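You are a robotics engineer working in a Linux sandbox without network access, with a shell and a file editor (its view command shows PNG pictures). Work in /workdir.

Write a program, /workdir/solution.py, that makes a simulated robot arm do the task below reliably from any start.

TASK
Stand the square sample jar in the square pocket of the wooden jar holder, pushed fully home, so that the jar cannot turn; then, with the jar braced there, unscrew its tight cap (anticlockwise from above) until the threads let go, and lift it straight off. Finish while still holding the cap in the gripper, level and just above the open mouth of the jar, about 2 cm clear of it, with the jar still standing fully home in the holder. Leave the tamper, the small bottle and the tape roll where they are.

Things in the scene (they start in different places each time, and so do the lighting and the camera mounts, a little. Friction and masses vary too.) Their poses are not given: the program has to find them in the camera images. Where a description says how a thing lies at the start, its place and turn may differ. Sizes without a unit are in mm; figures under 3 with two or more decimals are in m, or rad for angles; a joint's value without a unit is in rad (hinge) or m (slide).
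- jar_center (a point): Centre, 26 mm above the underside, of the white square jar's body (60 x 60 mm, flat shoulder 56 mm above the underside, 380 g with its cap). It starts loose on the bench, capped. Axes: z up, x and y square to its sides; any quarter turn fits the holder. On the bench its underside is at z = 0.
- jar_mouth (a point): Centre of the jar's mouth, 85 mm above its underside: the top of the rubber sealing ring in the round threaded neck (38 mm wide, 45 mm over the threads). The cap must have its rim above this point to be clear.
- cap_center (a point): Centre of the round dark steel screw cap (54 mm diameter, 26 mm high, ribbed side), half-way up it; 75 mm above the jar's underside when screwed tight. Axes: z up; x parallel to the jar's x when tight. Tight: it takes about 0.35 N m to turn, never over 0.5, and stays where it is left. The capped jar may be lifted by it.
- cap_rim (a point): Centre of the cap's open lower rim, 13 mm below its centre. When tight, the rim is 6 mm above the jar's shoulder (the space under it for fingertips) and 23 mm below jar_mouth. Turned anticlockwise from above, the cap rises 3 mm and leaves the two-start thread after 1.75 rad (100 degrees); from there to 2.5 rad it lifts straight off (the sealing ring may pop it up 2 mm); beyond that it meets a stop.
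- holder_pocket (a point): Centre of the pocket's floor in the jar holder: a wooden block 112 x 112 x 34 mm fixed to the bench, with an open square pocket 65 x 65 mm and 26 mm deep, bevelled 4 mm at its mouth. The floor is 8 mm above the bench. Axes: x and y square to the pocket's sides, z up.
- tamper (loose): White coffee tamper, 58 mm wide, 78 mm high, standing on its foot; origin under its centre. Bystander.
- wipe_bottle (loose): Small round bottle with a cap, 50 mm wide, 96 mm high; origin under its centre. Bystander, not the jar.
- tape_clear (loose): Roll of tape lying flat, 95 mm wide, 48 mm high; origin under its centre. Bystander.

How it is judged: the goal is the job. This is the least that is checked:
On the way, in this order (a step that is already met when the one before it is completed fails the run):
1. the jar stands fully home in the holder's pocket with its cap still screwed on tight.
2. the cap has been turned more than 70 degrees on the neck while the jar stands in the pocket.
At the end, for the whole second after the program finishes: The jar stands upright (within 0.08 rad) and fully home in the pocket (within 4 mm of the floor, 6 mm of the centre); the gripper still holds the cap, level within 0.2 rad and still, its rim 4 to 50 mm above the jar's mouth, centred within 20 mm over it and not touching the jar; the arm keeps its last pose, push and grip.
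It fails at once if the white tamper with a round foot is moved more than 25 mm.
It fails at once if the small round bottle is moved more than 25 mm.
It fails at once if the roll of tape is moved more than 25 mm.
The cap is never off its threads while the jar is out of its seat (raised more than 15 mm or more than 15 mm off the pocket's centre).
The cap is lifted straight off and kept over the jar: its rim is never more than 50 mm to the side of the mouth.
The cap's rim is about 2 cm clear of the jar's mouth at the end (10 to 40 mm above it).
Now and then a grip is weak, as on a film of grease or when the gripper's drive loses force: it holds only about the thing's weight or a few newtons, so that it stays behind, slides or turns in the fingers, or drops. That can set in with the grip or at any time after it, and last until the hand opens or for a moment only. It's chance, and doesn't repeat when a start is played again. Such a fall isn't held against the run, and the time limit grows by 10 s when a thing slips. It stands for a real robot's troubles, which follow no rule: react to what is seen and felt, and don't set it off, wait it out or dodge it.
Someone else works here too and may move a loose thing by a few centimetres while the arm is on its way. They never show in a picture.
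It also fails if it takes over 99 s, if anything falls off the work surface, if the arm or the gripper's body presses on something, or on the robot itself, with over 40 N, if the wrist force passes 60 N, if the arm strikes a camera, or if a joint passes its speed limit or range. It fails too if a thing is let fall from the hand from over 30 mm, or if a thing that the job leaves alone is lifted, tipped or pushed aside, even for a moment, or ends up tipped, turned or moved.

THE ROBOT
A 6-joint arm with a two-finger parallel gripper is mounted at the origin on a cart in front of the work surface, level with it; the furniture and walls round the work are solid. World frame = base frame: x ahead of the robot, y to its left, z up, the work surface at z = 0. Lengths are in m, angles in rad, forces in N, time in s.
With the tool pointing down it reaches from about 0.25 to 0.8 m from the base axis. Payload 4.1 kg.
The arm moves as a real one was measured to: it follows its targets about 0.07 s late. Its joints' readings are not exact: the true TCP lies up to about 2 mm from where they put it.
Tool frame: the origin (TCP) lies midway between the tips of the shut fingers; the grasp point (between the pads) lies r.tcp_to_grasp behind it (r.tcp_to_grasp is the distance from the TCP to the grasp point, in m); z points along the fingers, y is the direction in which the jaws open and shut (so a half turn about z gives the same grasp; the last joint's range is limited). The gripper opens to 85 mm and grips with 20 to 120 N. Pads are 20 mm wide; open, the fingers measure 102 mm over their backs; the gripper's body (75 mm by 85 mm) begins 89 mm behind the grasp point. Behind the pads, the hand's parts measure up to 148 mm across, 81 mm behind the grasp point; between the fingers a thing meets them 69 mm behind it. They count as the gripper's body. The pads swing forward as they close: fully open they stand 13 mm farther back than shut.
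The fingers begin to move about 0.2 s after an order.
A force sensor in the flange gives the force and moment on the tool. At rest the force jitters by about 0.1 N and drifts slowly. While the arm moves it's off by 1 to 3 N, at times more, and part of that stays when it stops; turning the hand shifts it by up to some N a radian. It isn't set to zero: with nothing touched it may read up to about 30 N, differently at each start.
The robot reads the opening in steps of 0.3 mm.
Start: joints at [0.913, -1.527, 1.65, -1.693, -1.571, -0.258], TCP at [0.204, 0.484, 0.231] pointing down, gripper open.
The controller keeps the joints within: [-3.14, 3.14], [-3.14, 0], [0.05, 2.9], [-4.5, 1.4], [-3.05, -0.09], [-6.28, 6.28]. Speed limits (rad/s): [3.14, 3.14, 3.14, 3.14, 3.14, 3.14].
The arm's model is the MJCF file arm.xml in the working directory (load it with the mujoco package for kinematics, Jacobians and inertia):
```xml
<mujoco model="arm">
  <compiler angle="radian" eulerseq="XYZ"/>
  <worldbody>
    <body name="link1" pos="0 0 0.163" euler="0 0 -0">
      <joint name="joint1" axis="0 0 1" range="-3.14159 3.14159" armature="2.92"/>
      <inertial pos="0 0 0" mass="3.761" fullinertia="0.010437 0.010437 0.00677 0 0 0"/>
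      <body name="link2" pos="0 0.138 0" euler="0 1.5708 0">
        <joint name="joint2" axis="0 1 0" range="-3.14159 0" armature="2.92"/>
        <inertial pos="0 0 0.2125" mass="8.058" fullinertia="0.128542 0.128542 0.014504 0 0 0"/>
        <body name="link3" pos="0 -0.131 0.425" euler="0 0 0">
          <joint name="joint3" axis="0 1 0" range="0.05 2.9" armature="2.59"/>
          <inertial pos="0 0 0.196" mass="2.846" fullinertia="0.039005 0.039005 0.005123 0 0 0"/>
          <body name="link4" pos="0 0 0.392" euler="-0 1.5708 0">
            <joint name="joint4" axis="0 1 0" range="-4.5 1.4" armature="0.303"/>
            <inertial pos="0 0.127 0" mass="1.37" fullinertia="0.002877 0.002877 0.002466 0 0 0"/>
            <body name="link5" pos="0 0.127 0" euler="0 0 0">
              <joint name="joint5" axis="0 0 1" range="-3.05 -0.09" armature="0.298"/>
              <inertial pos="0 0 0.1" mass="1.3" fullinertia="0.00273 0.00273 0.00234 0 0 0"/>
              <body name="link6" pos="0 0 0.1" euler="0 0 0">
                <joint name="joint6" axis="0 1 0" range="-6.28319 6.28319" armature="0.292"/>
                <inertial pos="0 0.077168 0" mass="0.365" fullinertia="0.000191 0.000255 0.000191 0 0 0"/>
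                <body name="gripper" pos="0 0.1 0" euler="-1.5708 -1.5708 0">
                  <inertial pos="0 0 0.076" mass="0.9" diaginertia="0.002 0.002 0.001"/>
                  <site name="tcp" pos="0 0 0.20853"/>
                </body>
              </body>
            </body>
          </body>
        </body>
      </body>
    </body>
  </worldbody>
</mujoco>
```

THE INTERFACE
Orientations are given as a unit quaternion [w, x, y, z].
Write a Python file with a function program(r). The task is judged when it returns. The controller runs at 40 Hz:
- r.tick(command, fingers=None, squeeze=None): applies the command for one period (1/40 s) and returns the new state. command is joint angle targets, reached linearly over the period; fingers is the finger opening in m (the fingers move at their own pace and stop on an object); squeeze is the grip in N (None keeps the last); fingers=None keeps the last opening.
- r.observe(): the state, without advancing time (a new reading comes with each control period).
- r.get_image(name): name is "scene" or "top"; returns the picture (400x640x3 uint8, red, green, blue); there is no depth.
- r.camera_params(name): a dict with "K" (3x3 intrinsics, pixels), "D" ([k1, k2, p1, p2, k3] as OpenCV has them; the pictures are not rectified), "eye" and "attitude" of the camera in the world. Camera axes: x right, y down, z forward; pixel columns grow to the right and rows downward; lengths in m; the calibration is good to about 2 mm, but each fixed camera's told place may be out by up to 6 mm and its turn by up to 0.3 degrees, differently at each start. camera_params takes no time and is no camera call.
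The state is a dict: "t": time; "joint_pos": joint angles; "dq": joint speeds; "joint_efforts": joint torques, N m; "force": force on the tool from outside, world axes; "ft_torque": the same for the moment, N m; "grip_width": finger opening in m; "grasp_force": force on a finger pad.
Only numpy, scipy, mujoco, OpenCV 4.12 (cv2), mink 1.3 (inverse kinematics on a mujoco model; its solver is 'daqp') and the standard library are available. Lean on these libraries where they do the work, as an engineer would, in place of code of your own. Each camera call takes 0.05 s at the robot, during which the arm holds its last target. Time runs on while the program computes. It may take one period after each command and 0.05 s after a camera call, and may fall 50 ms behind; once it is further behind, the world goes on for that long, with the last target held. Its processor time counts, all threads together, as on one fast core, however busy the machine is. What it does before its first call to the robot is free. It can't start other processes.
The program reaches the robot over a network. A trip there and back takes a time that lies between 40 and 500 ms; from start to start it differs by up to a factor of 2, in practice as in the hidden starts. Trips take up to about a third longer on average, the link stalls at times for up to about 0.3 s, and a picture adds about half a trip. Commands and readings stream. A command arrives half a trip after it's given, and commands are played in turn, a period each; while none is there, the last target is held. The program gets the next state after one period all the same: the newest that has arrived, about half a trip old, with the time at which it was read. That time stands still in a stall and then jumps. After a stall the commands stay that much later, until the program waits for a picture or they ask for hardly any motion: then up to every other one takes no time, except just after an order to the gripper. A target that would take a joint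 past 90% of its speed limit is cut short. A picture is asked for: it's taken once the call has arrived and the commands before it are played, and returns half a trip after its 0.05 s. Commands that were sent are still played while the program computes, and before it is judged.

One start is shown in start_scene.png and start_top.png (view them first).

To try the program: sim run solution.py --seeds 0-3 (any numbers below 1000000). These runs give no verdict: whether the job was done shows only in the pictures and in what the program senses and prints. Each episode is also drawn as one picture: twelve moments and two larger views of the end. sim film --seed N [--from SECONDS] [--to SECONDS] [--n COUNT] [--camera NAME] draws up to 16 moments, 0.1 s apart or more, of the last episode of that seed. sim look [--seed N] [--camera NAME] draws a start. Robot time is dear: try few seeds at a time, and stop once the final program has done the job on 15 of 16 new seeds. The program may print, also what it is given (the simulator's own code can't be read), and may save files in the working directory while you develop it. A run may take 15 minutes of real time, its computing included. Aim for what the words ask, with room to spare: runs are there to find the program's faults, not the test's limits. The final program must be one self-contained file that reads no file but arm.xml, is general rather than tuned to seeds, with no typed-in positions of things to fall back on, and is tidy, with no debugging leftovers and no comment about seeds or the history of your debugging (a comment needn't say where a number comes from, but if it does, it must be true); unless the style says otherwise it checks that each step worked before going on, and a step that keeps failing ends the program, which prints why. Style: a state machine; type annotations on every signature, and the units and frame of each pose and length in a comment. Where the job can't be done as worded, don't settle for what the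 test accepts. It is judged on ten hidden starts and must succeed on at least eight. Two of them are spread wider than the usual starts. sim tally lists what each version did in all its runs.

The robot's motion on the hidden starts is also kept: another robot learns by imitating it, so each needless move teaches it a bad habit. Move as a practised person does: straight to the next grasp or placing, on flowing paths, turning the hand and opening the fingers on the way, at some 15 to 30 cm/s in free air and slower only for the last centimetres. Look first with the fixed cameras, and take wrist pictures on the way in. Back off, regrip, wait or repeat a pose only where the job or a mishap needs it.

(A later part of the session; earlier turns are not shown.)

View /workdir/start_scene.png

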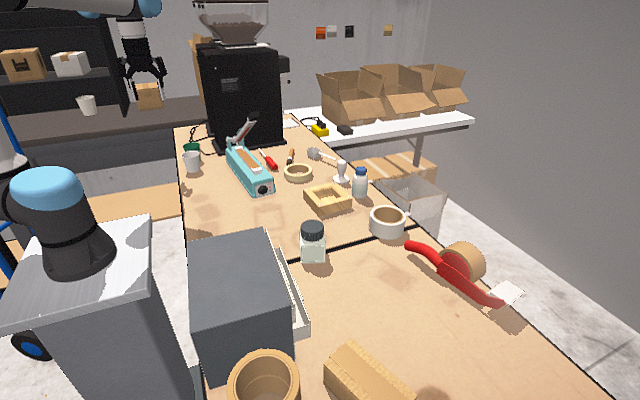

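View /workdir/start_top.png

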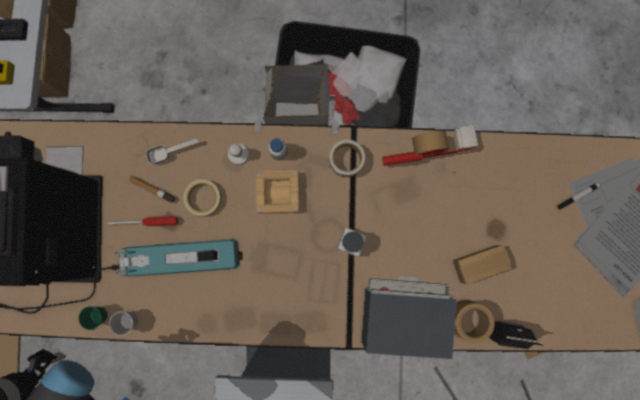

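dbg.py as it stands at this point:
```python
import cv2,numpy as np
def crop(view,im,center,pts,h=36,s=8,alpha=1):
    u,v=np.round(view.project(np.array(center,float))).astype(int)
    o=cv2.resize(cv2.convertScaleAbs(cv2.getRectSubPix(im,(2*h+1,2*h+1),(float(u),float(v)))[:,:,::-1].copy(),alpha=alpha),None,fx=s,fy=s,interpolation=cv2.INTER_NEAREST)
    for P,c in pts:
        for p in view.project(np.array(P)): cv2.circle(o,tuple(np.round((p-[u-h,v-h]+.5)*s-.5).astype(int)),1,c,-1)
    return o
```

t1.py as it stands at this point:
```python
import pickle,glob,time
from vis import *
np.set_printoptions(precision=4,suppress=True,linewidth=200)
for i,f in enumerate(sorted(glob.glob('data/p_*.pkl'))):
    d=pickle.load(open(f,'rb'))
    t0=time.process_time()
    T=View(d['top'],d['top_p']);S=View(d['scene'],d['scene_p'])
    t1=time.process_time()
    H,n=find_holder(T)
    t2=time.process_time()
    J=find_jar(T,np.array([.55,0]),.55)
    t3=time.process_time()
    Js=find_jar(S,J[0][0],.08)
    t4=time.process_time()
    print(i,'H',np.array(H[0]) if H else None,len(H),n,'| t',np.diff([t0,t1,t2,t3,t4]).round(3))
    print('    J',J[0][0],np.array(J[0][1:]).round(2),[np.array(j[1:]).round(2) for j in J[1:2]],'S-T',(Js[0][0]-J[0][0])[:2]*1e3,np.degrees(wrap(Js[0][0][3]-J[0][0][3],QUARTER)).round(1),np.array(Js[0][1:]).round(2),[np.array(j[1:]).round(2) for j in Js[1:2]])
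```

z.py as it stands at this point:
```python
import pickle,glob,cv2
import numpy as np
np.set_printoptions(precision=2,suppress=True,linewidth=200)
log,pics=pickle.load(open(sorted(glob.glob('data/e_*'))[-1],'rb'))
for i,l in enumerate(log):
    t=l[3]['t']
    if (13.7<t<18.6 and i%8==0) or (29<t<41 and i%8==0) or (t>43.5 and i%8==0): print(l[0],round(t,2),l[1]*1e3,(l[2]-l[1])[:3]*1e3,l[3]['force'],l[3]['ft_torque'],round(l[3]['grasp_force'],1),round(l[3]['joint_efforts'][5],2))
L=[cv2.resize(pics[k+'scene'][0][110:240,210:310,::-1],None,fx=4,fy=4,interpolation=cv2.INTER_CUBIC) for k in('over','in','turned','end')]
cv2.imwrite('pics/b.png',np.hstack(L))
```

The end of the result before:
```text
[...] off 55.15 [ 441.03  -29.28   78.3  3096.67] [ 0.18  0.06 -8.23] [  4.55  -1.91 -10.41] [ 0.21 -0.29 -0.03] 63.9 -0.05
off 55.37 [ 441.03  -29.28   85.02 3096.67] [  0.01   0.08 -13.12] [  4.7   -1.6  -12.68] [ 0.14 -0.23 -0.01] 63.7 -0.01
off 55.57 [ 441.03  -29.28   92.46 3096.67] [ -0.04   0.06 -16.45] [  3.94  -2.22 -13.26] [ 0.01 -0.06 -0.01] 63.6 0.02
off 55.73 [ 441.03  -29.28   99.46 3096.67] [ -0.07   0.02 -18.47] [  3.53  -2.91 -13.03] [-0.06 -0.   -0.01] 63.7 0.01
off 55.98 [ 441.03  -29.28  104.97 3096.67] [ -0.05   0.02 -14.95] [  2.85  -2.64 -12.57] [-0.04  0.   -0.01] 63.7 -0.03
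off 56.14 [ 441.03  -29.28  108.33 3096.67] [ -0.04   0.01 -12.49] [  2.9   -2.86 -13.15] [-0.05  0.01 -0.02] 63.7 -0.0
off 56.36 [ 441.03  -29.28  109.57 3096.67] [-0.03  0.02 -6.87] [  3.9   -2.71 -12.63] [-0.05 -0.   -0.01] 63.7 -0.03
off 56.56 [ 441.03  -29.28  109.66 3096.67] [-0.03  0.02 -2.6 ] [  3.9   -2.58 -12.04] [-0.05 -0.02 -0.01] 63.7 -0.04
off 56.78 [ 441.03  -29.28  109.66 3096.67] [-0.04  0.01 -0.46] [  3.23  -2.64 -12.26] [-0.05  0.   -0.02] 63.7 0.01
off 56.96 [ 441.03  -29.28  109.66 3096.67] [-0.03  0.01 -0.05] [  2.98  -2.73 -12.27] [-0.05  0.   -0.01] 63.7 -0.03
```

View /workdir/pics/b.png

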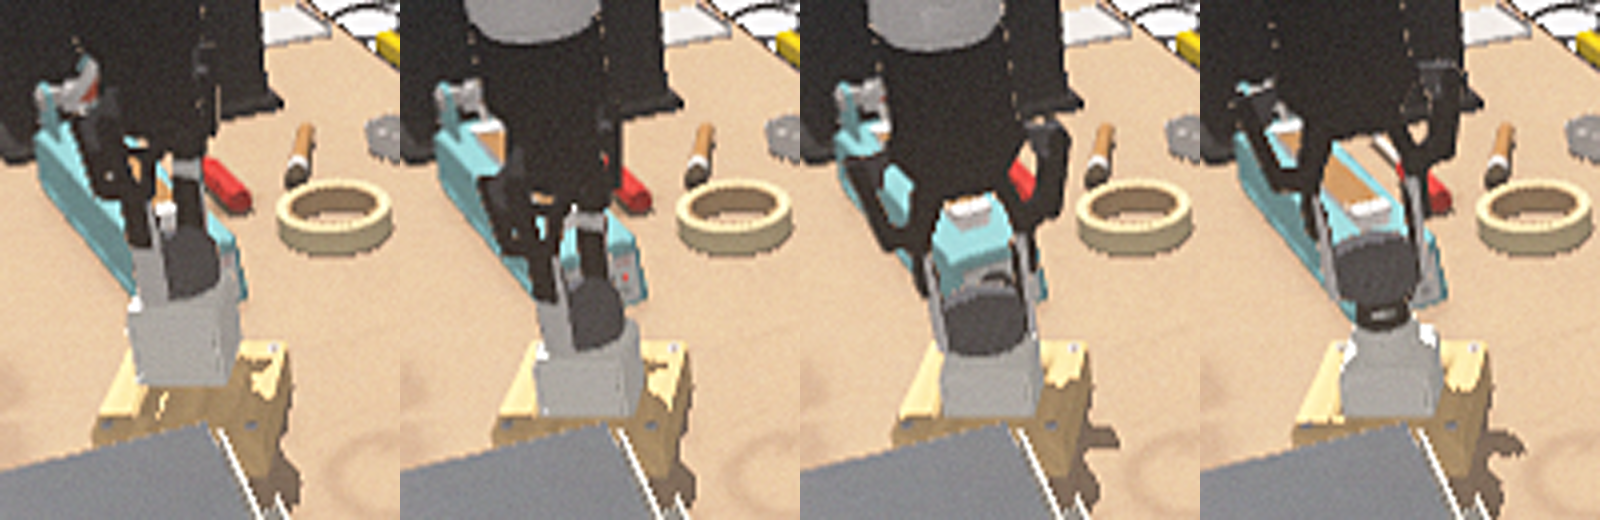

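```bash
cd /workdir; cat > z.py <<'E'
import pickle,glob,cv2
import numpy as np
log,pics=pickle.load(open(sorted(glob.glob('data/e_*'))[-1],'rb'))
for i,l in enumerate(log):
    t=l[3]['t']
    if 45.9<t<46.8: print(round(t,3),round(l[2][3]-.8017,3),l[3]['ft_torque'].round(3),l[3]['force'].round(1),round(l[3]['joint_efforts'][5],2))
t=np.array([l[3]['t'] for l in log]);print(np.sort(np.diff(t))[::-1][:25].round(2),(np.diff(t)==0).sum(),len(t))
E
python z.py
```

```text
45.942 0.0 [ 0.51   0.726 -0.049] [-4.2  5.8 -1.9] -0.02
45.967 0.0 [ 0.508  0.726 -0.055] [-4.3  5.8 -1.7] -0.01
45.983 0.0 [ 0.511  0.727 -0.054] [-4.3  5.8 -1.7] 0.0
46.0 0.0 [ 0.517  0.724 -0.055] [-4.3  5.9 -1.8] -0.04
46.025 0.0 [ 0.509  0.72  -0.058] [-4.5  5.9 -1.8] -0.01
46.075 0.0 [ 0.506  0.725 -0.057] [-4.2  5.9 -1.8] 0.03
46.1 0.0 [ 0.512  0.724 -0.059] [-4.5  5.9 -1.6] -0.02
46.125 0.0 [ 0.512  0.726 -0.052] [-4.4  5.8 -1.6] -0.26
46.15 0.001 [ 0.507  0.711 -0.08 ] [-4.2  5.9 -1.7] -0.73
46.175 0.004 [ 0.398  0.477 -0.112] [-3.4  5.2 -1.7] -0.74
46.2 0.009 [ 0.315  0.309 -0.119] [-2.6  4.8 -2.1] -0.58
46.225 0.015 [ 0.256  0.164 -0.114] [-2.2  4.7 -2.4] -0.41
46.242 0.019 [ 0.227  0.084 -0.11 ] [-1.9  4.6 -3.1] -0.26
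46.267 0.026 [ 0.191  0.012 -0.109] [-1.4  4.5 -4.1] -0.16
46.292 0.034 [ 0.167 -0.022 -0.096] [-1.2  4.4 -5.1] -0.13
46.317 0.041 [ 0.167 -0.024 -0.095] [-1.6  4.2 -5.2] -0.15
46.342 0.048 [ 0.161 -0.037 -0.097] [-1.8  4.6 -6. ] -0.15
46.358 0.053 [ 0.154 -0.026 -0.084] [-1.8  4.5 -5.9] 0.28
46.383 0.06 [ 0.15  -0.03  -0.086] [-1.8  4.3 -5.9] -0.06
46.408 0.067 [ 0.153 -0.022 -0.091] [-1.8  4.7 -6.7] -0.22
46.442 0.076 [ 0.101 -0.159 -0.132] [-1.1  4.4 -7.3] -0.26
46.467 0.084 [ 0.079 -0.117 -0.128] [-0.7  4.3 -7.8] -0.2
46.492 0.091 [ 0.071 -0.114 -0.131] [-1.2  4.7 -7.8] -0.2
46.517 0.098 [ 0.047 -0.122 -0.128] [-1.3  4.1 -7.7] -0.18
46.542 0.106 [ 0.018 -0.204 -0.122] [-1.1  3.8 -7.9] -0.19
46.567 0.113 [ 0.026 -0.254 -0.126] [-0.5  4.  -7.9] -0.17
46.592 0.121 [ 0.016 -0.272 -0.119] [-0.2  3.4 -7.9] -0.06
46.617 0.128 [ 0.006 -0.281 -0.129] [-0.3  3.2 -8.6] -0.14
46.642 0.136 [ 0.021 -0.296 -0.13 ] [-0.5  3.6 -8.9] -0.15
46.667 0.143 [ 0.022 -0.308 -0.129] [-0.9  3.8 -9.2] -0.17
46.683 0.148 [ 0.003 -0.299 -0.123] [-0.9  3.4 -9.9] -0.13
46.708 0.156 [-0.    -0.244 -0.129] [-1.1  3.8 -9.3] -0.15
46.742 0.166 [ 0.001 -0.196 -0.125] [-1.5  3.2 -9.7] -0.15
46.767 0.173 [-0.001 -0.167 -0.132] [-1.3  3.4 -9.4] -0.09
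46.792 0.181 [ 0.007 -0.149 -0.126] [-1.   3.6 -9.2] 0.13
[0.86 0.76 0.75 0.68 0.67 0.67 0.66 0.25 0.19 0.18 0.17 0.15 0.13 0.08
 0.08 0.07 0.07 0.07 0.07 0.07 0.07 0.07 0.07 0.07 0.07] 94 2042
```

```bash
cd /workdir; cat > solution.py <<'E'
"""Stand the sample jar in its holder, unscrew the cap and hold it just above the mouth.

The jar is taken by its cap, so one grip serves to carry, seat, unscrew and lift.

Units are m, rad, N and s unless a comment says px. Positions are in the world (base)
frame. A "pose" is [x, y, z, yaw] in that frame:
  hand pose  the TCP with the tool pointing down; yaw is the direction of the jaws' travel
  jar pose   the centre of the jar's underside; yaw is the direction of a side
Each camera's told place is a few mm out, so a position "as the scene camera sees it" is
only compared with others from that camera or with the hand in the same camera's pictures.
"""
from __future__ import annotations

from collections import deque
from dataclasses import dataclass
from enum import Enum, auto
from typing import Any, Callable

import cv2
import mink
import mujoco
import numpy as np
from scipy import interpolate, ndimage
from scipy.spatial.transform import Rotation

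Array = np.ndarray

# The things, in m; heights are above each thing's underside.
JAR_HALF = 0.030
JAR_SHOULDER = 0.056
JAR_MOUTH = 0.085
CAP_RADIUS = 0.027
CAP_RIM = 0.062
CAP_TOP = 0.088
HOLDER_HALF = 0.056
HOLDER_TOP = 0.034
POCKET_FLOOR = 0.008
BEVEL_FOOT = 0.030
SCREW_HALF = 0.047          # half the side of the square of screws on the holder's top
SCREW_TOP = 0.0347
THREAD_RISE = 0.003
THREAD_END = 1.75           # rad from tight
THREAD_STOP = 2.5           # rad from tight

# The hand; heights are of the TCP, in m.
PERIOD = 1 / 40             # s
FLANGE_TO_TCP = 0.2085
OPEN = 0.085
SHUT = 0.035                # ordered opening, well under the cap's width
HELD_WIDTHS = (0.045, 0.058)
SQUEEZE = 60.0              # N
TRANSIT_Z = 0.335           # above the bench: clears the equipment on it
HOVER_Z = 0.135             # above the jar's underside: the open fingers are clear of the cap
GRASP_Z = 0.058             # above the jar's underside: the pads cover the cap's side
CARRY_RISE = 0.062          # the carried jar's underside above the bench
ALIGN_RISE = 0.050          # the same, when lined up over the pocket
CARRY_ROOM = 0.075          # wanted between the carried jar's axis and other things
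CAP_CLEARANCE = 0.021       # the cap's rim above the jar's mouth at the end
LEAD = 0.005                # how far an order may run past the last height known to be free

QUARTER = np.pi / 2
UP = np.array([0.0, 0.0, 1.0, 0.0])
SQUARE = np.array([[1.0, 1.0], [-1.0, 1.0], [-1.0, -1.0], [1.0, -1.0]])


class Failure(Exception):
    """The job cannot go on; the message says why."""


def wrap(angle: float, period: float) -> float:
    """The angle (rad) brought to within half a period of zero."""
    return (angle + period / 2) % period - period / 2


def unit(vector: Array) -> Array:
    return vector / max(float(np.linalg.norm(vector)), 1e-9)


def place(points: Array, pose: Array) -> Array:
    """Points (m) in a thing's own frame, taken to the world frame by its pose."""
    return Rotation.from_euler("z", pose[3]).apply(points) + pose[:3]


# --------------------------------------------------------------------------- seeing

def square_at(half_x: float, half_y: float, z: float) -> Array:
    """The four corners (m, own frame) of a level rectangle."""
    return np.c_[SQUARE * (half_x, half_y), np.full(4, z)]


def circle_at(radius: float, z: float) -> Array:
    """Points (m, own frame) round a level circle."""
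    angle = np.linspace(0, 2 * np.pi, 32, endpoint=False)
    return np.c_[radius * np.cos(angle), radius * np.sin(angle), np.full(32, z)]


# Corners of the convex shapes that the cameras see, chamfers included (m, jar's frame).
BODY = np.vstack([square_at(JAR_HALF - 0.001, JAR_HALF - 0.001, 0.0),
                  *(square_at(JAR_HALF - cut, JAR_HALF - 0.0015 + cut, z)
                    for cut in (0.0, 0.0015) for z in (0.001, JAR_SHOULDER - 0.0025)),
                  square_at(JAR_HALF - 0.0025, JAR_HALF - 0.0025, JAR_SHOULDER)])
CAP = np.vstack([circle_at(CAP_RADIUS, CAP_RIM + 0.001), circle_at(CAP_RADIUS, CAP_TOP - 0.0005)])
SCREWS = square_at(SCREW_HALF, SCREW_HALF, SCREW_TOP)       # m, holder's frame


class View:
    """One picture with its camera's geometry, and colour maps relative to the bench."""

    def __init__(self, image: Array, params: dict[str, Any]) -> None:
        self.K, self.D = np.asarray(params["K"]), np.asarray(params["D"])
        self.eye = np.asarray(params["eye"])                # m, world
        self.axes = Rotation.from_quat(params["attitude"], scalar_first=True).as_matrix()
        rgb = image.astype(np.float32)
        x, y = np.mgrid[0.3:0.8:0.02, -0.4:0.4:0.02]        # m, world: the middle of the reach
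        colours = self.sample(rgb, np.dstack([x, y, 0 * x])).reshape(-1, 3)
        bench = np.median(colours[colours[:, 0] > 1.15 * colours[:, 2]], axis=0)
        red, green, blue = cv2.split(rgb / bench)
        self.light = (red + green + blue) / 3               # 1 on the lit bench
        self.grey = (blue - red) / (bench[0] / bench[2] - 1)  # 0 on the bench, lit or shaded
        self.yellow = green + red / 2 - 1.5 * blue

    def project(self, points: Array) -> Array:
        """Pixels (px) of points (m, world) in an array of any shape."""
        local = (points - self.eye) @ self.axes
        flat = local[..., :2] / local[..., 2:]
        r2 = (flat ** 2).sum(-1, keepdims=True)
        radial = 1 + r2 * (self.D[0] + r2 * (self.D[1] + r2 * self.D[4]))
        return flat * radial * np.diag(self.K)[:2] + self.K[:2, 2]

    def unproject(self, pixels: Array, z: float) -> Array:
        """Points (m, world) at height z that show at the pixels (px)."""
        flat = cv2.undistortPoints(np.reshape(pixels, (-1, 1, 2)).astype(float), self.K, self.D)
        rays = cv2.convertPointsToHomogeneous(flat)[:, 0] @ self.axes.T
        return self.eye + rays * (z - self.eye[2]) / rays[:, 2:]

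    def sample(self, layer: Array, points: Array) -> Array:
        """A map's values at a grid of points (m, world)."""
        return sample(layer, self.project(points))

    def bearing(self, point: Array) -> tuple[Array, Array]:
        """Level unit vectors (world) along and across the line of sight to a point (m, world)."""
        along = unit(point[:2] - self.eye[:2])
        return along, np.array([along[1], -along[0]])

    def outline(self, corners: Array) -> tuple[Array, Array]:
        """Points (m, world) a pixel apart on a convex shape's outline, and their outward
        normals in the picture."""
        pixels = self.project(corners)
        hull = cv2.convexHull(pixels.astype(np.float32), returnPoints=False)[:, 0]
        hull = np.append(hull, hull[0])
        sides = np.diff(pixels[hull], axis=0)
        lengths = np.linalg.norm(sides, axis=1)
        arc = np.r_[0, np.cumsum(lengths)]
        at = np.arange(0.5, arc[-1])
        side = np.searchsorted(arc, at) - 1
        share = ((at - arc[side]) / lengths[side])[:, None]
        points = corners[hull[side]] * (1 - share) + corners[hull[side + 1]] * share
        return points, sides[side, ::-1] * (1, -1) / lengths[side, None]


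def sample(layer: Array, pixels: Array) -> Array:
    """A map's values at a grid of pixels (px)."""
    return cv2.remap(layer, pixels.astype(np.float32), None, cv2.INTER_LINEAR,
                     borderMode=cv2.BORDER_REPLICATE)


@dataclass
class Sighting:
    pose: Array     # jar pose as the camera sees it
    cap: float      # share of the cap's outline that lies on edges in the picture
    body: float     # the same for the body

    @property
    def score(self) -> float:
        return self.cap + self.body

    @property
    def sure(self) -> bool:
        return self.cap > 0.25 and self.body > 0.35 and self.score > 0.8


def jar_outline(view: View, pose: Array) -> tuple[Array, Array, Array]:
    """Visible outline of the jar at a pose: points (m, world), normals, which are the body's."""
    cap, cap_normals = view.outline(place(CAP, pose))
    body, body_normals = view.outline(place(BODY, pose))
    gaps = ((view.project(body)[:, None] - view.project(cap)) * cap_normals).sum(-1)    # px
    seen = gaps.max(axis=1) > 2
    if np.isclose(pose[2], POCKET_FLOOR):
        seen &= body[:, 2] > HOLDER_TOP
    is_body = np.arange(len(cap) + seen.sum()) >= len(cap)
    return np.vstack([cap, body[seen]]), np.vstack([cap_normals, body_normals[seen]]), is_body


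def refine_jar(view: View, pose: Array) -> Sighting:
    """Fit x, y and yaw of a jar pose to the edges within 2 px of its outline."""
    pose = pose.copy()
    across = np.arange(-3, 3.01, 0.25)      # px along each normal
    for _ in range(4):
        points, normals, is_body = jar_outline(view, pose)
        pixels = view.project(points)
        lines = pixels[:, None] + normals[:, None] * across[:, None]
        profile = np.where(is_body[:, None], -sample(view.grey, lines), sample(view.light, lines))
        slope = 4 * ndimage.gaussian_filter1d(profile, 2.0, axis=1, order=1, mode="nearest")
        peak = 4 + slope[:, 4:-4].argmax(axis=1)
        left, middle, right = (slope[np.arange(len(peak)), peak + k] for k in (-1, 0, 1))
        miss = across[peak] + 0.25 * parabola_peak(left, middle, right)
        weight = np.clip(middle / 0.12, 0, 1) * (middle >= np.maximum(left, right))
        spin = np.cross(UP[:3], points - pose[:3]) * is_body[:, None]
        jacobian = np.stack([((view.project(points + 1e-4 * move) - pixels) * normals).sum(1) / 1e-4
                             for move in (*np.eye(3)[:2], spin)], axis=1)
        step = np.zeros(3)
        for scale in (1.0, 0.7, 0.5):       # px
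            robust = weight / (1 + ((miss - jacobian @ step) / scale) ** 2) ** 2
            step = np.linalg.solve((jacobian.T * robust) @ jacobian + np.diag([1e3, 1e3, 1.0]),
                                   jacobian.T @ (robust * miss))
        pose[[0, 1, 3]] += step
    support = weight * np.exp(-0.5 * ((miss - jacobian @ step) / 0.6) ** 2)
    return Sighting(pose, float(support[~is_body].mean()), float(support[is_body].mean()))


def parabola_peak(left: Array, middle: Array, right: Array) -> Array:
    """Where three evenly spaced values peak, in steps from the middle one."""
    return np.clip((left - right) / np.minimum(2 * (left - 2 * middle + right), -1e-9), -1, 1)


def match_jar(view: View, guess: Array, span: int) -> Array:
    """The jar pose, at the guess's height and within span (px) of it, that best fits the edges."""
    half = 40       # px, half the template
    anchor = guess[:3] + UP[:3] * CAP_TOP / 2       # m, world
    centre = np.round(view.project(anchor))
    slopes = []
    for layer in (view.light, -view.grey):
        patch = cv2.getRectSubPix(layer, (2 * (half + span) + 1,) * 2, tuple(centre))
        slope = np.dstack([ndimage.gaussian_filter(patch, 0.9, order=o) for o in ((0, 1), (1, 0))])
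        slopes.append(slope / np.maximum(np.linalg.norm(slope, axis=2, keepdims=True), 0.08))
    edges = np.dstack(slopes)
    best = (-np.inf, (span, span), 0.0)
    for yaw in guess[3] + QUARTER * np.arange(-5, 5) / 10:
        points, normals, is_body = jar_outline(view, np.r_[guess[:3], yaw])
        u, v = np.clip(np.round(view.project(points) - centre).astype(int) + half, 0, 2 * half).T
        template = np.zeros((2 * half + 1, 2 * half + 1, 2, 2), np.float32)
        np.add.at(template, (v, u, is_body.astype(int)), normals / len(points))
        scores = cv2.matchTemplate(edges, template.reshape(2 * half + 1, -1, 4), cv2.TM_CCORR)
        _, score, _, spot = cv2.minMaxLoc(scores)
        best = max(best, (score, spot, yaw))
    found = view.unproject(view.project(anchor) + np.array(best[1]) - span, anchor[2])[0]
    return np.r_[found[:2], guess[2], best[2]]


def find_jar(view: View, guess: Array, span: int) -> Sighting:
    """The jar at the guess's height, within span (px) of the guess (a jar pose)."""
    pose = match_jar(view, guess, span)
    if np.linalg.norm(pose[:2] - guess[:2]) > 0.02:
        pose = match_jar(view, pose, 5)
    return refine_jar(view, pose)


def reach_grid(z: float, step: float) -> Array:
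    """A level grid of points (m, world) over the part of the bench that the arm can reach."""
    x, y = np.mgrid[0.2:0.88:step, -0.65:0.65:step]
    return np.dstack([x, y, np.full_like(x, z)])


def search_jar(top: View) -> Sighting | None:
    """The jar anywhere on the bench: the dark grey disc that has a white square under it."""
    step = 0.004
    grid = reach_grid(CAP_TOP, step)
    light, grey = top.sample(top.light, grid), top.sample(top.grey, grid)
    capness = np.clip((grey / np.maximum(light, 0.05) - 0.3) / 0.3, 0, 1) \
        * np.clip((1 - light) / 0.15, 0, 1)
    radius = np.hypot(*np.mgrid[-9:10, -9:10]) * step
    disc, ring = radius < CAP_RADIUS, (radius > CAP_RADIUS) & (radius < CAP_RADIUS + 0.009)
    score = cv2.filter2D(capness, -1, disc / disc.sum() - 0.8 * ring / ring.sum())
    peaks = (score == ndimage.maximum_filter(score, 9)) & (score > 0.25)
    spots = grid[peaks][np.argsort(-score[peaks])[:4]]
    sightings = [find_jar(top, np.r_[spot[:2], 0, 0], 4) for spot in spots]
    return max((s for s in sightings if s.sure), key=lambda s: s.score, default=None)


def search_holder(top: View) -> Array | None:
    """Pose of the holder's underside as the top camera sees it, from its four screws."""
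    step = 0.002
    grid = reach_grid(SCREW_TOP, step)
    yellow = top.sample(top.yellow, grid)
    dots = cv2.GaussianBlur(yellow, (0, 0), 3.0) - cv2.GaussianBlur(yellow, (0, 0), 1.2)
    i, j = np.nonzero(((dots == cv2.dilate(dots, np.ones((7, 7)))) & (dots > 0.03))[1:-1, 1:-1])
    i, j = i + 1, j + 1
    spots = (grid[i, j, 0] + step * parabola_peak(dots[i - 1, j], dots[i, j], dots[i + 1, j])
             + 1j * (grid[i, j, 1] + step * parabola_peak(dots[i, j - 1], dots[i, j], dots[i, j + 1])))
    turns = 1j ** np.arange(4)
    diagonals = np.abs(np.abs(spots[:, None] - spots) - np.sqrt(8) * SCREW_HALF) < 0.004
    best, holder = 0.0, None
    for a, b in zip(*np.nonzero(np.triu(diagonals))):
        centre = (spots[a] + spots[b]) / 2
        gaps = np.abs(spots[:, None] - (centre + (spots[a] - centre) * turns))
        four = gaps.argmin(axis=0)
        if gaps.min(axis=0).max() > 0.003:
            continue
        centre = spots[four].mean()
        yaw = np.angle(((spots[four] - centre) / turns).mean()) - QUARTER / 2
        pose = np.array([centre.real, centre.imag, 0.0, wrap(yaw, QUARTER)])
        wood = top.sample(top.yellow, place(circle_at(SCREW_HALF, HOLDER_TOP), pose)[None])
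        strength = dots[i[four], j[four]].min()
        if strength > best and np.median(wood) > -0.05:
            best, holder = strength, pose
    return holder


def find_holder(scene: View, guess: Array) -> Array | None:
    """Pose of the holder as the scene camera sees it, within 9 mm of a guessed pose;
    None unless two of its screws show."""
    dots = cv2.morphologyEx(scene.yellow, cv2.MORPH_BLACKHAT, np.ones((5, 5), np.uint8))
    wood = cv2.morphologyEx(scene.yellow, cv2.MORPH_CLOSE, np.ones((5, 5), np.uint8)) > 0
    dots = cv2.GaussianBlur(dots * wood, (0, 0), 0.7)
    dx, dy = np.mgrid[-0.009:0.009:0.00025, -0.009:0.009:0.00025]
    shifts = np.dstack([dx, dy, 0 * dx])
    marks = np.array([cv2.remap(dots, scene.project(screw + shifts).astype(np.float32), None,
                                cv2.INTER_CUBIC) for screw in place(SCREWS, guess)])
    i, j = np.unravel_index(np.sqrt(marks.clip(0) + 0.05).sum(axis=0).argmax(), dx.shape)
    return guess + np.r_[shifts[i, j], 0] if (marks[:, i, j] > 0.1).sum() >= 2 else None


def find_hand(scene: View, hand: Array) -> float | None:
    """How far (m) across the line of sight the hand shows from its pose. The jaws must lie
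    along that line, so that the fingers' outline is mirrored about the tool's axis."""
    step = 0.00025
    up, side = np.mgrid[-0.01:0.13:0.002, -0.045:0.045:step]        # m from the TCP
    across = np.r_[scene.bearing(hand)[1], 0]
    light = scene.sample(scene.light, hand[:3] + side[..., None] * across + up[..., None] * UP[:3])
    slope = ndimage.gaussian_filter1d(light, 4.0, axis=1, order=1)
    slope = np.sign(slope) * np.sqrt(np.abs(slope))
    centres, reach = np.flatnonzero(np.abs(side[0]) < 0.016), np.arange(16, 100)
    mirror = np.array([np.maximum(-slope[:, c + reach] * slope[:, c - reach], 0).sum()
                       for c in centres])
    return float(side[0, centres[mirror.argmax()]]) if mirror.max() > 1.6 * np.median(mirror) else None


class Obstacles:
    """Distance to the grey and white things on the bench, other than the jar and the holder."""

    STEP = 0.004    # m

    def __init__(self, top: View, jar: Array, holder: Array) -> None:
        self.grid = reach_grid(HOLDER_TOP, self.STEP)
        light, grey = top.sample(top.light, self.grid), top.sample(top.grey, self.grid)
        foreign = grey > 0.4 * light
        # Thin dark lines are seams in the bench.
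        taken = ndimage.binary_opening(foreign, np.ones((7, 7))) | foreign & (light > 0.8)
        for pose, radius in ((jar, 0.052), (holder, 0.075)):
            taken &= np.linalg.norm(self.grid[..., :2] - pose[:2], axis=2) > radius
        self.room = ndimage.distance_transform_edt(~taken) * self.STEP

    def crowding(self, path: Array) -> float:
        """Root mean square (m) of the room lacking along a path of poses."""
        cells = (path[:, :2] - self.grid[0, 0, :2]) / self.STEP
        room = ndimage.map_coordinates(self.room, cells.T, order=1, mode="nearest")
        return float(np.sqrt(np.mean(np.maximum(CARRY_ROOM - room, 0) ** 2)))


# --------------------------------------------------------------------------- moving

def curve(corners: list[Array]) -> Array:
    """Hand poses along a smooth curve from the first corner to the last, rounding the others."""
    degree = min(2, len(corners) - 1)
    knots = np.r_[[0] * degree, np.linspace(0, 1, len(corners) - degree + 1), [1] * degree]
    return interpolate.BSpline(knots, np.array(corners), degree)(np.linspace(0, 1, 200))


def timed(path: Array, speed: float, acceleration: float = 0.6) -> Array:
    """A path of hand poses resampled to one per period, from rest to rest (m/s, m/s^2)."""
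    moves = np.diff(path, axis=0) * (1, 1, 1, 0.12)     # a turn counts as travel at this radius, m
    lengths = np.maximum(np.linalg.norm(moves, axis=1), 1e-9)
    bends = np.linalg.norm(np.diff(moves / lengths[:, None], axis=0), axis=1) / lengths[1:]
    speeds = np.r_[0, np.minimum(speed, np.sqrt(1.5 * acceleration / np.maximum(bends, 1e-6))), 0]
    for k in range(len(lengths)):
        speeds[k + 1] = min(speeds[k + 1], np.sqrt(speeds[k] ** 2 + 2 * acceleration * lengths[k]))
    for k in reversed(range(len(lengths))):
        speeds[k] = min(speeds[k], np.sqrt(speeds[k + 1] ** 2 + 2 * acceleration * lengths[k]))
    times = np.r_[0, np.cumsum(2 * lengths / (speeds[:-1] + speeds[1:]))]
    ticks = np.arange(-2 * PERIOD, times[-1] + 4 * PERIOD, PERIOD)
    poses = np.stack([np.interp(ticks, times, column) for column in path.T], axis=1)
    return ndimage.uniform_filter1d(poses, 7, axis=0, mode="nearest")


class Arm:
    """The robot, commanded by hand poses."""

    def __init__(self, robot: Any) -> None:
        model = mujoco.MjModel.from_xml_path("arm.xml")
        self.ordered, self.read = mink.Configuration(model), mink.Configuration(model)
        self.task = mink.FrameTask("tcp", "site", position_cost=1.0, orientation_cost=1.0)
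        self.robot = robot
        self.state = robot.observe()
        self.wrenches: deque[Array] = deque(maxlen=3)
        self.note(self.state)
        self.ordered.update(self.state["joint_pos"])
        self.pose = self.measured                           # the hand pose last ordered

    def note(self, state: dict[str, Any]) -> None:
        self.state = state
        self.wrenches.append(np.r_[state["force"], state["ft_torque"]])

    @property
    def measured(self) -> Array:
        """The hand pose in the newest reading, which is up to half a second behind the orders."""
        self.read.update(self.state["joint_pos"])
        frame = self.read.get_transform_frame_to_world("tcp", "site")
        jaws = frame.rotation().as_matrix()[:, 1]
        nominal = self.state["joint_pos"][0] - self.state["joint_pos"][5] - QUARTER
        return np.r_[frame.translation(),
                     nominal + wrap(np.arctan2(jaws[1], jaws[0]) - nominal, 2 * np.pi)]

    @property
    def wrench(self) -> Array:
        """Force (N) and moment about the flange (N m) in world axes, with the sensor's offset."""
        return np.mean(self.wrenches, axis=0)

    @property
    def holding(self) -> bool:
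        return HELD_WIDTHS[0] < self.state["grip_width"] < HELD_WIDTHS[1]

    def step(self, pose: Array, fingers: float | None = None) -> None:
        """Order a hand pose, and perhaps an opening (m), for one period."""
        cos, sin = np.cos(pose[3]), np.sin(pose[3])
        down = mink.SO3.from_matrix(np.array([[-sin, cos, 0], [cos, sin, 0], [0, 0, -1.0]]))
        self.task.set_target(mink.SE3.from_rotation_and_translation(down, pose[:3]))
        for _ in range(2):
            change = mink.solve_ik(self.ordered, [self.task], 1.0, "daqp", damping=1e-9)
            self.ordered.integrate_inplace(change, 1.0)
        self.pose = pose.copy()
        self.note(self.robot.tick(self.ordered.q, fingers, None if fingers is None else SQUEEZE))

    def wait(self, seconds: float, until: Callable[[], bool] = lambda: False) -> bool:
        """Hold still for some seconds; True as soon as the condition is met."""
        for _ in range(round(seconds / PERIOD)):
            if until():
                return True
            self.step(self.pose)
        return until()

    def follow(self, path: Array, speed: float, alarm: Callable[[], bool] = lambda: False) -> bool:
        """Move along a path of hand poses at up to speed (m/s); brake and give False on an alarm."""
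        poses = timed(path, speed)
        for k, pose in enumerate(poses):
            self.step(pose)
            if alarm():
                index = k + np.cumsum(np.linspace(0.85, 0.1, 6))
                for braking in np.stack([np.interp(index, np.arange(len(poses)), column)
                                         for column in poses.T], axis=1):
                    self.step(braking)
                return False
        return True

    def look(self, camera: str) -> View:
        """A picture taken once the orders so far have been played."""
        view = View(self.robot.get_image(camera), self.robot.camera_params(camera))
        self.wrenches.clear()
        self.note(self.robot.observe())
        return view


# --------------------------------------------------------------------------- the job

class State(Enum):
    SURVEY = auto()
    APPROACH = auto()
    AIM = auto()
    GRASP = auto()
    CARRY = auto()
    ALIGN = auto()
    INSERT = auto()
    UNSCREW = auto()
    LIFT_CAP = auto()
    CHECK = auto()
    RECOVER_JAR = auto()
    REGRIP_CAP = auto()
    DONE = auto()


class Job:
    """The state machine: each state's method does its step and returns the next state."""

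    MAX_VISITS = 6

    def __init__(self, robot: Any) -> None:
        self.arm = Arm(robot)
        self.scene: View                    # the newest scene picture
        self.obstacles: Obstacles
        self.jar: Array                     # jar pose as the scene camera sees it
        self.holder: Array                  # holder pose as the scene camera sees it
        self.pocket_by_top: Array           # m, xy: the pocket, in the scene camera's terms at the jar
        self.bias = np.zeros(2)             # m, xy: true place minus the scene camera's, at the jar
        self.pocket: Array                  # hand pose with the held jar home in the pocket
        self.hang = GRASP_Z                 # m from the held jar's underside up to the TCP
        self.nudge = np.zeros(2)            # m, xy: correction of the pocket's place, by touch
        self.turned = 0.0

    def run(self) -> None:
        visits = dict.fromkeys(State, 0)
        state = State.SURVEY
        while state is not State.DONE:
            visits[state] += 1
            if visits[state] > self.MAX_VISITS:
                raise Failure(f"the step {state.name} keeps failing")
            state = getattr(self, state.name.lower())()

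    def report(self, message: str) -> None:
        print(f"{self.arm.state['t']:5.1f} s: {message}")

    def survey(self) -> State:
        """Find the jar and the holder in both fixed cameras."""
        top, self.scene = self.arm.look("top"), self.arm.look("scene")
        jar, holder = search_jar(top), search_holder(top)
        if jar is None or holder is None:
            self.report("the top camera does not show both the jar and the holder")
            return State.SURVEY
        seen = find_jar(self.scene, jar.pose, 9)
        if not seen.sure:
            self.report("the scene camera does not show the jar")
            return State.SURVEY
        shift = np.r_[seen.pose[:2] - jar.pose[:2], 0, 0]       # m, from top to scene camera
        found = find_holder(self.scene, holder + shift)
        self.jar = seen.pose
        self.holder = holder + shift if found is None else found
        self.pocket_by_top = (holder + shift)[:2]
        self.bias = -shift[:2] / 2
        self.obstacles = Obstacles(top, jar.pose, holder)
        return State.APPROACH

    def over_jar(self, height: float) -> Array:
        """Hand pose a height (m) above the jar's underside, its jaws along the scene camera's
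        line of sight, by the least turn of the last joint."""
        spot = self.jar[:2] + self.bias
        along, _ = self.scene.bearing(spot)
        hand = self.arm.pose
        swung = hand[3] + np.arctan2(spot[1], spot[0]) - np.arctan2(hand[1], hand[0])
        yaw = swung + wrap(np.arctan2(along[1], along[0]) - swung, np.pi)
        return np.r_[spot, self.jar[2] + height, yaw]

    def approach(self) -> State:
        """Arc over the bench to just above the jar."""
        start, goal = self.arm.pose, self.over_jar(HOVER_Z)
        length = float(np.linalg.norm(goal[:2] - start[:2]))
        shares = (min(0.15 / length, 0.3), 0.5, 1 - min(0.06 / length, 0.3))
        corners = [start + (goal - start) * share for share in shares]
        for corner in corners:
            corner[2] = TRANSIT_Z
        self.arm.follow(curve([start, *corners, goal]), 0.29)
        return State.AIM

    def aim(self) -> State:
        """See the jar and the fingers in one picture, then lower the fingers round the cap."""
        arm = self.arm
        self.scene = arm.look("scene")
        seen = find_jar(self.scene, self.jar, 36)
        if not seen.sure:
            self.report("the jar is not under the hand")
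            return State.RECOVER_JAR
        moved = float(np.linalg.norm(seen.pose[:2] - self.jar[:2]))
        self.jar = seen.pose
        offset = find_hand(self.scene, arm.pose)
        if offset is not None:
            _, across = self.scene.bearing(arm.pose)
            self.bias += across * (-offset - self.bias @ across)
        if moved > 0.01:
            self.report(f"the jar has moved {moved * 1e3:.0f} mm")
        goal = self.over_jar(GRASP_Z)
        free = arm.wrench[2]
        lined_up = self.over_jar(HOVER_Z - 0.015)
        if not arm.follow(curve([arm.pose, lined_up, goal + 0.03 * UP, goal]), 0.15,
                          lambda: arm.wrench[2] - free > 12):
            self.report("the fingers met something on the way down")
            return State.RECOVER_JAR
        return State.GRASP

    def close(self) -> bool:
        """Shut the fingers on the cap and take a picture; True if they hold it."""
        self.arm.step(self.arm.pose, SHUT)
        self.arm.wait(0.55)
        self.scene = self.arm.look("scene")
        return self.arm.wait(0.8, lambda: self.arm.holding and self.arm.state["grasp_force"] > 0.5 * SQUEEZE)

    def grasp(self) -> State:
        """Grip the cap. The jaws centre it, which ties the scene camera's picture to the hand."""
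        arm = self.arm
        if not self.close():
            self.report("the fingers have no firm hold of the cap")
            return State.RECOVER_JAR
        seen = refine_jar(self.scene, match_jar(self.scene, self.jar, 6))
        if seen.sure:
            self.jar = seen.pose
            self.bias = arm.pose[:2] - seen.pose[:2]
        self.hang = arm.measured[2] + 0.0004 - self.jar[2]
        yaw = arm.pose[3] + wrap(self.holder[3] - self.jar[3], QUARTER)
        self.pocket = np.r_[self.pocket_by_top + self.bias, POCKET_FLOOR + self.hang, yaw]
        return State.CARRY

    def carry(self) -> State:
        """Take the jar to above the pocket, bowing the path round whatever stands in the way."""
        arm = self.arm
        start, goal = arm.pose, self.pocket + (ALIGN_RISE - POCKET_FLOOR) * UP
        height = self.hang + max(CARRY_RISE, self.jar[2] + 0.025)
        aside = unit((goal - start)[1::-1] * (1, -1))
        length = float(np.linalg.norm(goal[:2] - start[:2]))

        def bowed(bow: float) -> Array:
            corners = [start + (goal - start) * share for share in (0, min(0.12 / length, 0.4), 0.75, 1)]
            for corner, part in zip(corners, (0, 1, 0.8, 0)):
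                corner[:3] = *(corner[:2] + aside * bow * part), height
            return curve([start, *corners[:3], goal])

        bow = min(np.linspace(-0.12, 0.12, 13),
                  key=lambda b: self.obstacles.crowding(bowed(b)) + 0.03 * abs(b))
        if not arm.follow(bowed(bow), 0.22, lambda: not arm.holding):
            self.report("the jar slipped out of the fingers")
            return State.RECOVER_JAR
        return State.ALIGN

    def align(self) -> State:
        """See how the jar hangs over the pocket, and correct the goal to match."""
        arm = self.arm
        self.scene = arm.look("scene")
        if not arm.holding:
            self.report("the jar slipped out of the fingers")
            return State.RECOVER_JAR
        guess = np.r_[self.holder[:2], arm.pose[2] - self.hang, self.holder[3]]
        seen = find_jar(self.scene, guess, 10)
        along, across = self.scene.bearing(guess)
        miss = self.holder[:2] - seen.pose[:2]      # m, xy
        print("ALIGN", seen, (miss @ along * 1e3).round(1), (miss @ across * 1e3).round(1), wrap(self.holder[3] - seen.pose[3], QUARTER))
        if seen.sure:
            beyond = float(miss @ along)
            if beyond > 0.006:
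                # Seen from aslant, a jar that has slid down in the fingers seems nearer.
                slope = (self.scene.eye[2] - guess[2] - JAR_HALF) / np.linalg.norm(guess[:2] - self.scene.eye[:2])
                self.hang += beyond * slope
                self.report(f"the jar has slid {beyond * slope * 1e3:.0f} mm down in the fingers")
                beyond = 0.0
            self.pocket = np.r_[arm.pose[:2] + across * (miss @ across) + along * beyond / 2,
                                POCKET_FLOOR + self.hang,
                                arm.pose[3] + wrap(self.holder[3] - seen.pose[3], QUARTER)]
        return State.INSERT

    def insert(self) -> State:
        """Lower the jar into the pocket, giving way to its bevel, and push it home."""
        arm = self.arm
        free = arm.wrench
        goal = self.pocket.copy()
        speed = np.zeros(4)
        touch = np.inf      # m, height of the jar's underside when it last hung free
        blocked = 0.0       # s
        for _ in range(round(9 / PERIOD)):
            if not arm.holding:
                self.report("the jar slipped out of the fingers")
                return State.RECOVER_JAR
            force = (arm.wrench - free)[:3]
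            under = arm.measured[2] - self.hang
            if force[2] < 4:
                touch, blocked = under, 0.0
                if under > BEVEL_FOOT - 0.001:
                    lowest = min(under, HOLDER_TOP + 0.002) - LEAD
                else:
                    lowest = min(under, POCKET_FLOOR) - 0.0012
            else:
                blocked += PERIOD
                lowest = min(touch - 0.0012, under - 0.0008)
                if under < POCKET_FLOOR + 0.003 and force[2] > 7:
                    self.pocket = np.r_[arm.pose[:2], touch + self.hang, arm.pose[3]]
                    return State.UNSCREW
                if blocked > 2.5:
                    raise Failure("blocked")
            sideways = force[:2] * max(0.0, 1 - 1.2 / max(float(np.linalg.norm(force[:2])), 1e-6))
            goal[:2] += 0.0005 * sideways * PERIOD
            goal[2] = lowest + self.hang
            limits = np.array([0.04, 0.04, 0.04, 0.8])
            speed += 0.35 * (np.clip((goal - arm.pose) / 0.16, -limits, limits) - speed)
            arm.step(arm.pose + speed * PERIOD)
        raise Failure("insert")

    def unscrew(self) -> State:
        """Turn the cap anticlockwise to midway between the thread's end and its stop."""
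        arm = self.arm
        start = arm.pose
        angle = 2.2
        for share in np.linspace(0, 1, round(2.6 / PERIOD)):
            turned = angle * share ** 2 * (3 - 2 * share)
            z = self.pocket[2] - 0.0003 + (start[2] - self.pocket[2] + 0.0003) * max(0, 1 - share * 6) + THREAD_RISE * min(turned / THREAD_END, 1)
            arm.step(np.r_[start[:2], z, start[3] + turned])
        return State.LIFT_CAP

    def lift_cap(self) -> State:
        arm = self.arm
        goal = np.r_[arm.pose[:2], self.pocket[2] + JAR_MOUTH - CAP_RIM + CAP_CLEARANCE, arm.pose[3]]
        arm.follow(curve([arm.pose, goal]), 0.05)
        return State.CHECK

    def check(self) -> State:
        self.scene = self.arm.look("scene")
        self.arm.wait(0.2)
        return State.DONE

    def recover_jar(self) -> State:
        raise Failure("recover")

    def regrip_cap(self) -> State:
        raise Failure("regrip")


def program(r: Any) -> None:
    cv2.setNumThreads(1)
    try:
        Job(r).run()
    except Failure as failure:
        print(f"Stopped: {failure}.")
E
cat > t1.py <<'E'
import pickle,glob,time
from solution import *
from dbg import crop
cv2.setNumThreads(1)
np.set_printoptions(precision=3,suppress=True,linewidth=200)
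L=[];R=[]
for i,f in enumerate(sorted(glob.glob('data/p_*.pkl'))):
    d=pickle.load(open(f,'rb'))
    t=[time.process_time()]
    T=View(d['top'],d['top_p']);S=View(d['scene'],d['scene_p']);t.append(time.process_time())
    H=search_holder(T);t.append(time.process_time())
    J=search_jar(T);t.append(time.process_time())
    Js=find_jar(S,J.pose,9);t.append(time.process_time())
    J3=find_jar(S,J.pose+[.03,.04,0,.3],36);t.append(time.process_time())
    sh=np.r_[(Js.pose-J.pose)[:2],0,0]
    Hs=find_holder(S,H+sh);t.append(time.process_time())
    O=Obstacles(T,J.pose,H);t.append(time.process_time())
    a,b=S.bearing(H);e=(Hs-H-sh)[:2]*1e3 if Hs is not None else np.zeros(2)*np.nan
    R.append([e@a,e@b,np.degrees(wrap(Js.pose[3]-J.pose[3],QUARTER))])
    print(i,H,J.pose,np.array([J.cap,J.body,Js.cap,Js.body]).round(2),np.array(R[-1]).round(1),np.abs(J3.pose-Js.pose)[:2].max().round(4),np.diff(t) if i<2 else '')
    o=cv2.cvtColor((np.clip(O.room/.075,0,1)*255).astype(np.uint8),cv2.COLOR_GRAY2BGR)
    for p,c in((J.pose,(0,0,255)),(H,(0,160,0))): cv2.circle(o,tuple(((p[:2]-O.grid[0,0,:2])/.004).astype(int)[::-1]),4,c,-1)
    L.append(o[::-1,::-1])
print(np.nanmean(R,0),np.nanstd(R,0))
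cv2.imwrite('pics/b.png',np.vstack([np.hstack(L[i:i+5]) for i in range(0,20,5)]))
E
python t1.py
```

View /workdir/pics/b.png

```text
0 [ 0.519 -0.008  0.     0.447] [ 0.574 -0.208  0.     0.288] [0.63 0.8  0.76 0.93] [ 1.  -0.3  0.5] 0.0 [0.014 0.052 0.136 0.033 0.082 0.004 0.013]
1 [ 0.446 -0.026  0.    -0.488] [ 0.64  -0.232  0.    -0.284] [0.74 0.75 0.79 0.89] [ 3.6 -2.5 -0.4] 0.0 [0.01  0.034 0.135 0.035 0.081 0.003 0.013]
2 [ 0.586 -0.032  0.    -0.41 ] [ 0.489 -0.386  0.     0.434] [0.58 0.7  0.9  0.88] [ 0.1 -1.1  0.4] 0.0 
3 [ 0.501 -0.138  0.     0.083] [ 0.58  -0.351  0.     0.098] [0.87 0.74 0.69 0.95] [-1.7  1.3 -0.3] 0.0 
4 [ 0.593  0.053  0.    -0.425] [ 0.539 -0.383  0.    -0.403] [0.87 0.6  0.9  0.8 ] [ 2.9 -3.7 -2.6] 0.0 
5 [ 0.621 -0.065  0.    -0.218] [ 0.509 -0.389  0.    -0.271] [0.9  0.8  0.92 0.86] [ 0.6 -1.7 -0.6] 0.0 
6 [ 0.615 -0.108  0.    -0.123] [ 0.605 -0.281  0.     0.214] [0.86 0.63 0.72 0.93] [ 1.1 -0.5  0.3] 0.0 
7 [ 0.471 -0.129  0.    -0.273] [ 0.583 -0.276  0.     0.456] [0.83 0.61 0.62 0.93] [1.  1.5 0.1] 0.0 
8 [ 0.429 -0.091  0.     0.288] [ 0.634 -0.332  0.     0.486] [0.84 0.65 0.71 0.89] [-2.8 -0.1  1.6] 0.0 
9 [ 0.49  -0.181  0.     0.276] [ 0.623 -0.28   0.    -0.702] [0.77 0.69 0.65 0.95] [0.7 0.5 0.3] 0.0 
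10 [ 0.505 -0.112  0.    -0.352] [ 0.512 -0.247  0.    -0.38 ] [0.77 0.75 0.7  0.96] [ 2.7 -0.7 -0.6] 0.0 
11 [ 0.585 -0.066  0.    -0.47 ] [ 0.51  -0.362  0.     0.427] [0.74 0.79 0.92 0.95] [-1.1 -0.6  0.9] 0.0 
12 [ 0.598 -0.024  0.    -0.238] [ 0.544 -0.219  0.    -0.265] [0.73 0.82 0.61 0.96] [ 1.6 -0.1 -0.9] 0.0 
13 [ 0.585 -0.054  0.    -0.323] [ 0.512 -0.405  0.    -0.486] [0.92 0.67 0.91 0.93] [-1.8  0.2  0.3] 0.0 
14 [ 0.627 -0.008  0.     0.363] [ 0.546 -0.239  0.    -0.182] [0.76 0.83 0.68 0.93] [3.  1.1 0.5] 0.0 
15 [ 0.577 -0.119  0.    -0.455] [ 0.516 -0.263  0.    -0.106] [0.79 0.64 0.58 0.9 ] [ 1.2  0.8 -1.2] 0.0 
16 [ 0.548 -0.098  0.    -0.152] [ 0.667 -0.256  0.     0.446] [0.91 0.72 0.67 0.9 ] [ 1.8  0.4 -0.5] 0.0 
17 [ 0.586 -0.086  0.    -0.133] [ 0.551 -0.379  0.    -0.477] [0.85 0.38 0.86 0.85] [ 0.8 -2.5 -1.2] 0.0 
18 [ 0.597 -0.051  0.    -0.415] [ 0.645 -0.287  0.    -0.57 ] [0.79 0.61 0.53 0.93] [ 1.4  0.2 -1.3] 0.0 
19 [ 0.553 -0.012  0.    -0.437] [ 0.59  -0.274  0.    -0.777] [0.77 0.58 0.66 0.93] [ 0.6 -0.5  1.3] 0.0 
[ 0.831 -0.412 -0.172] [1.626 1.328 0.959]
```

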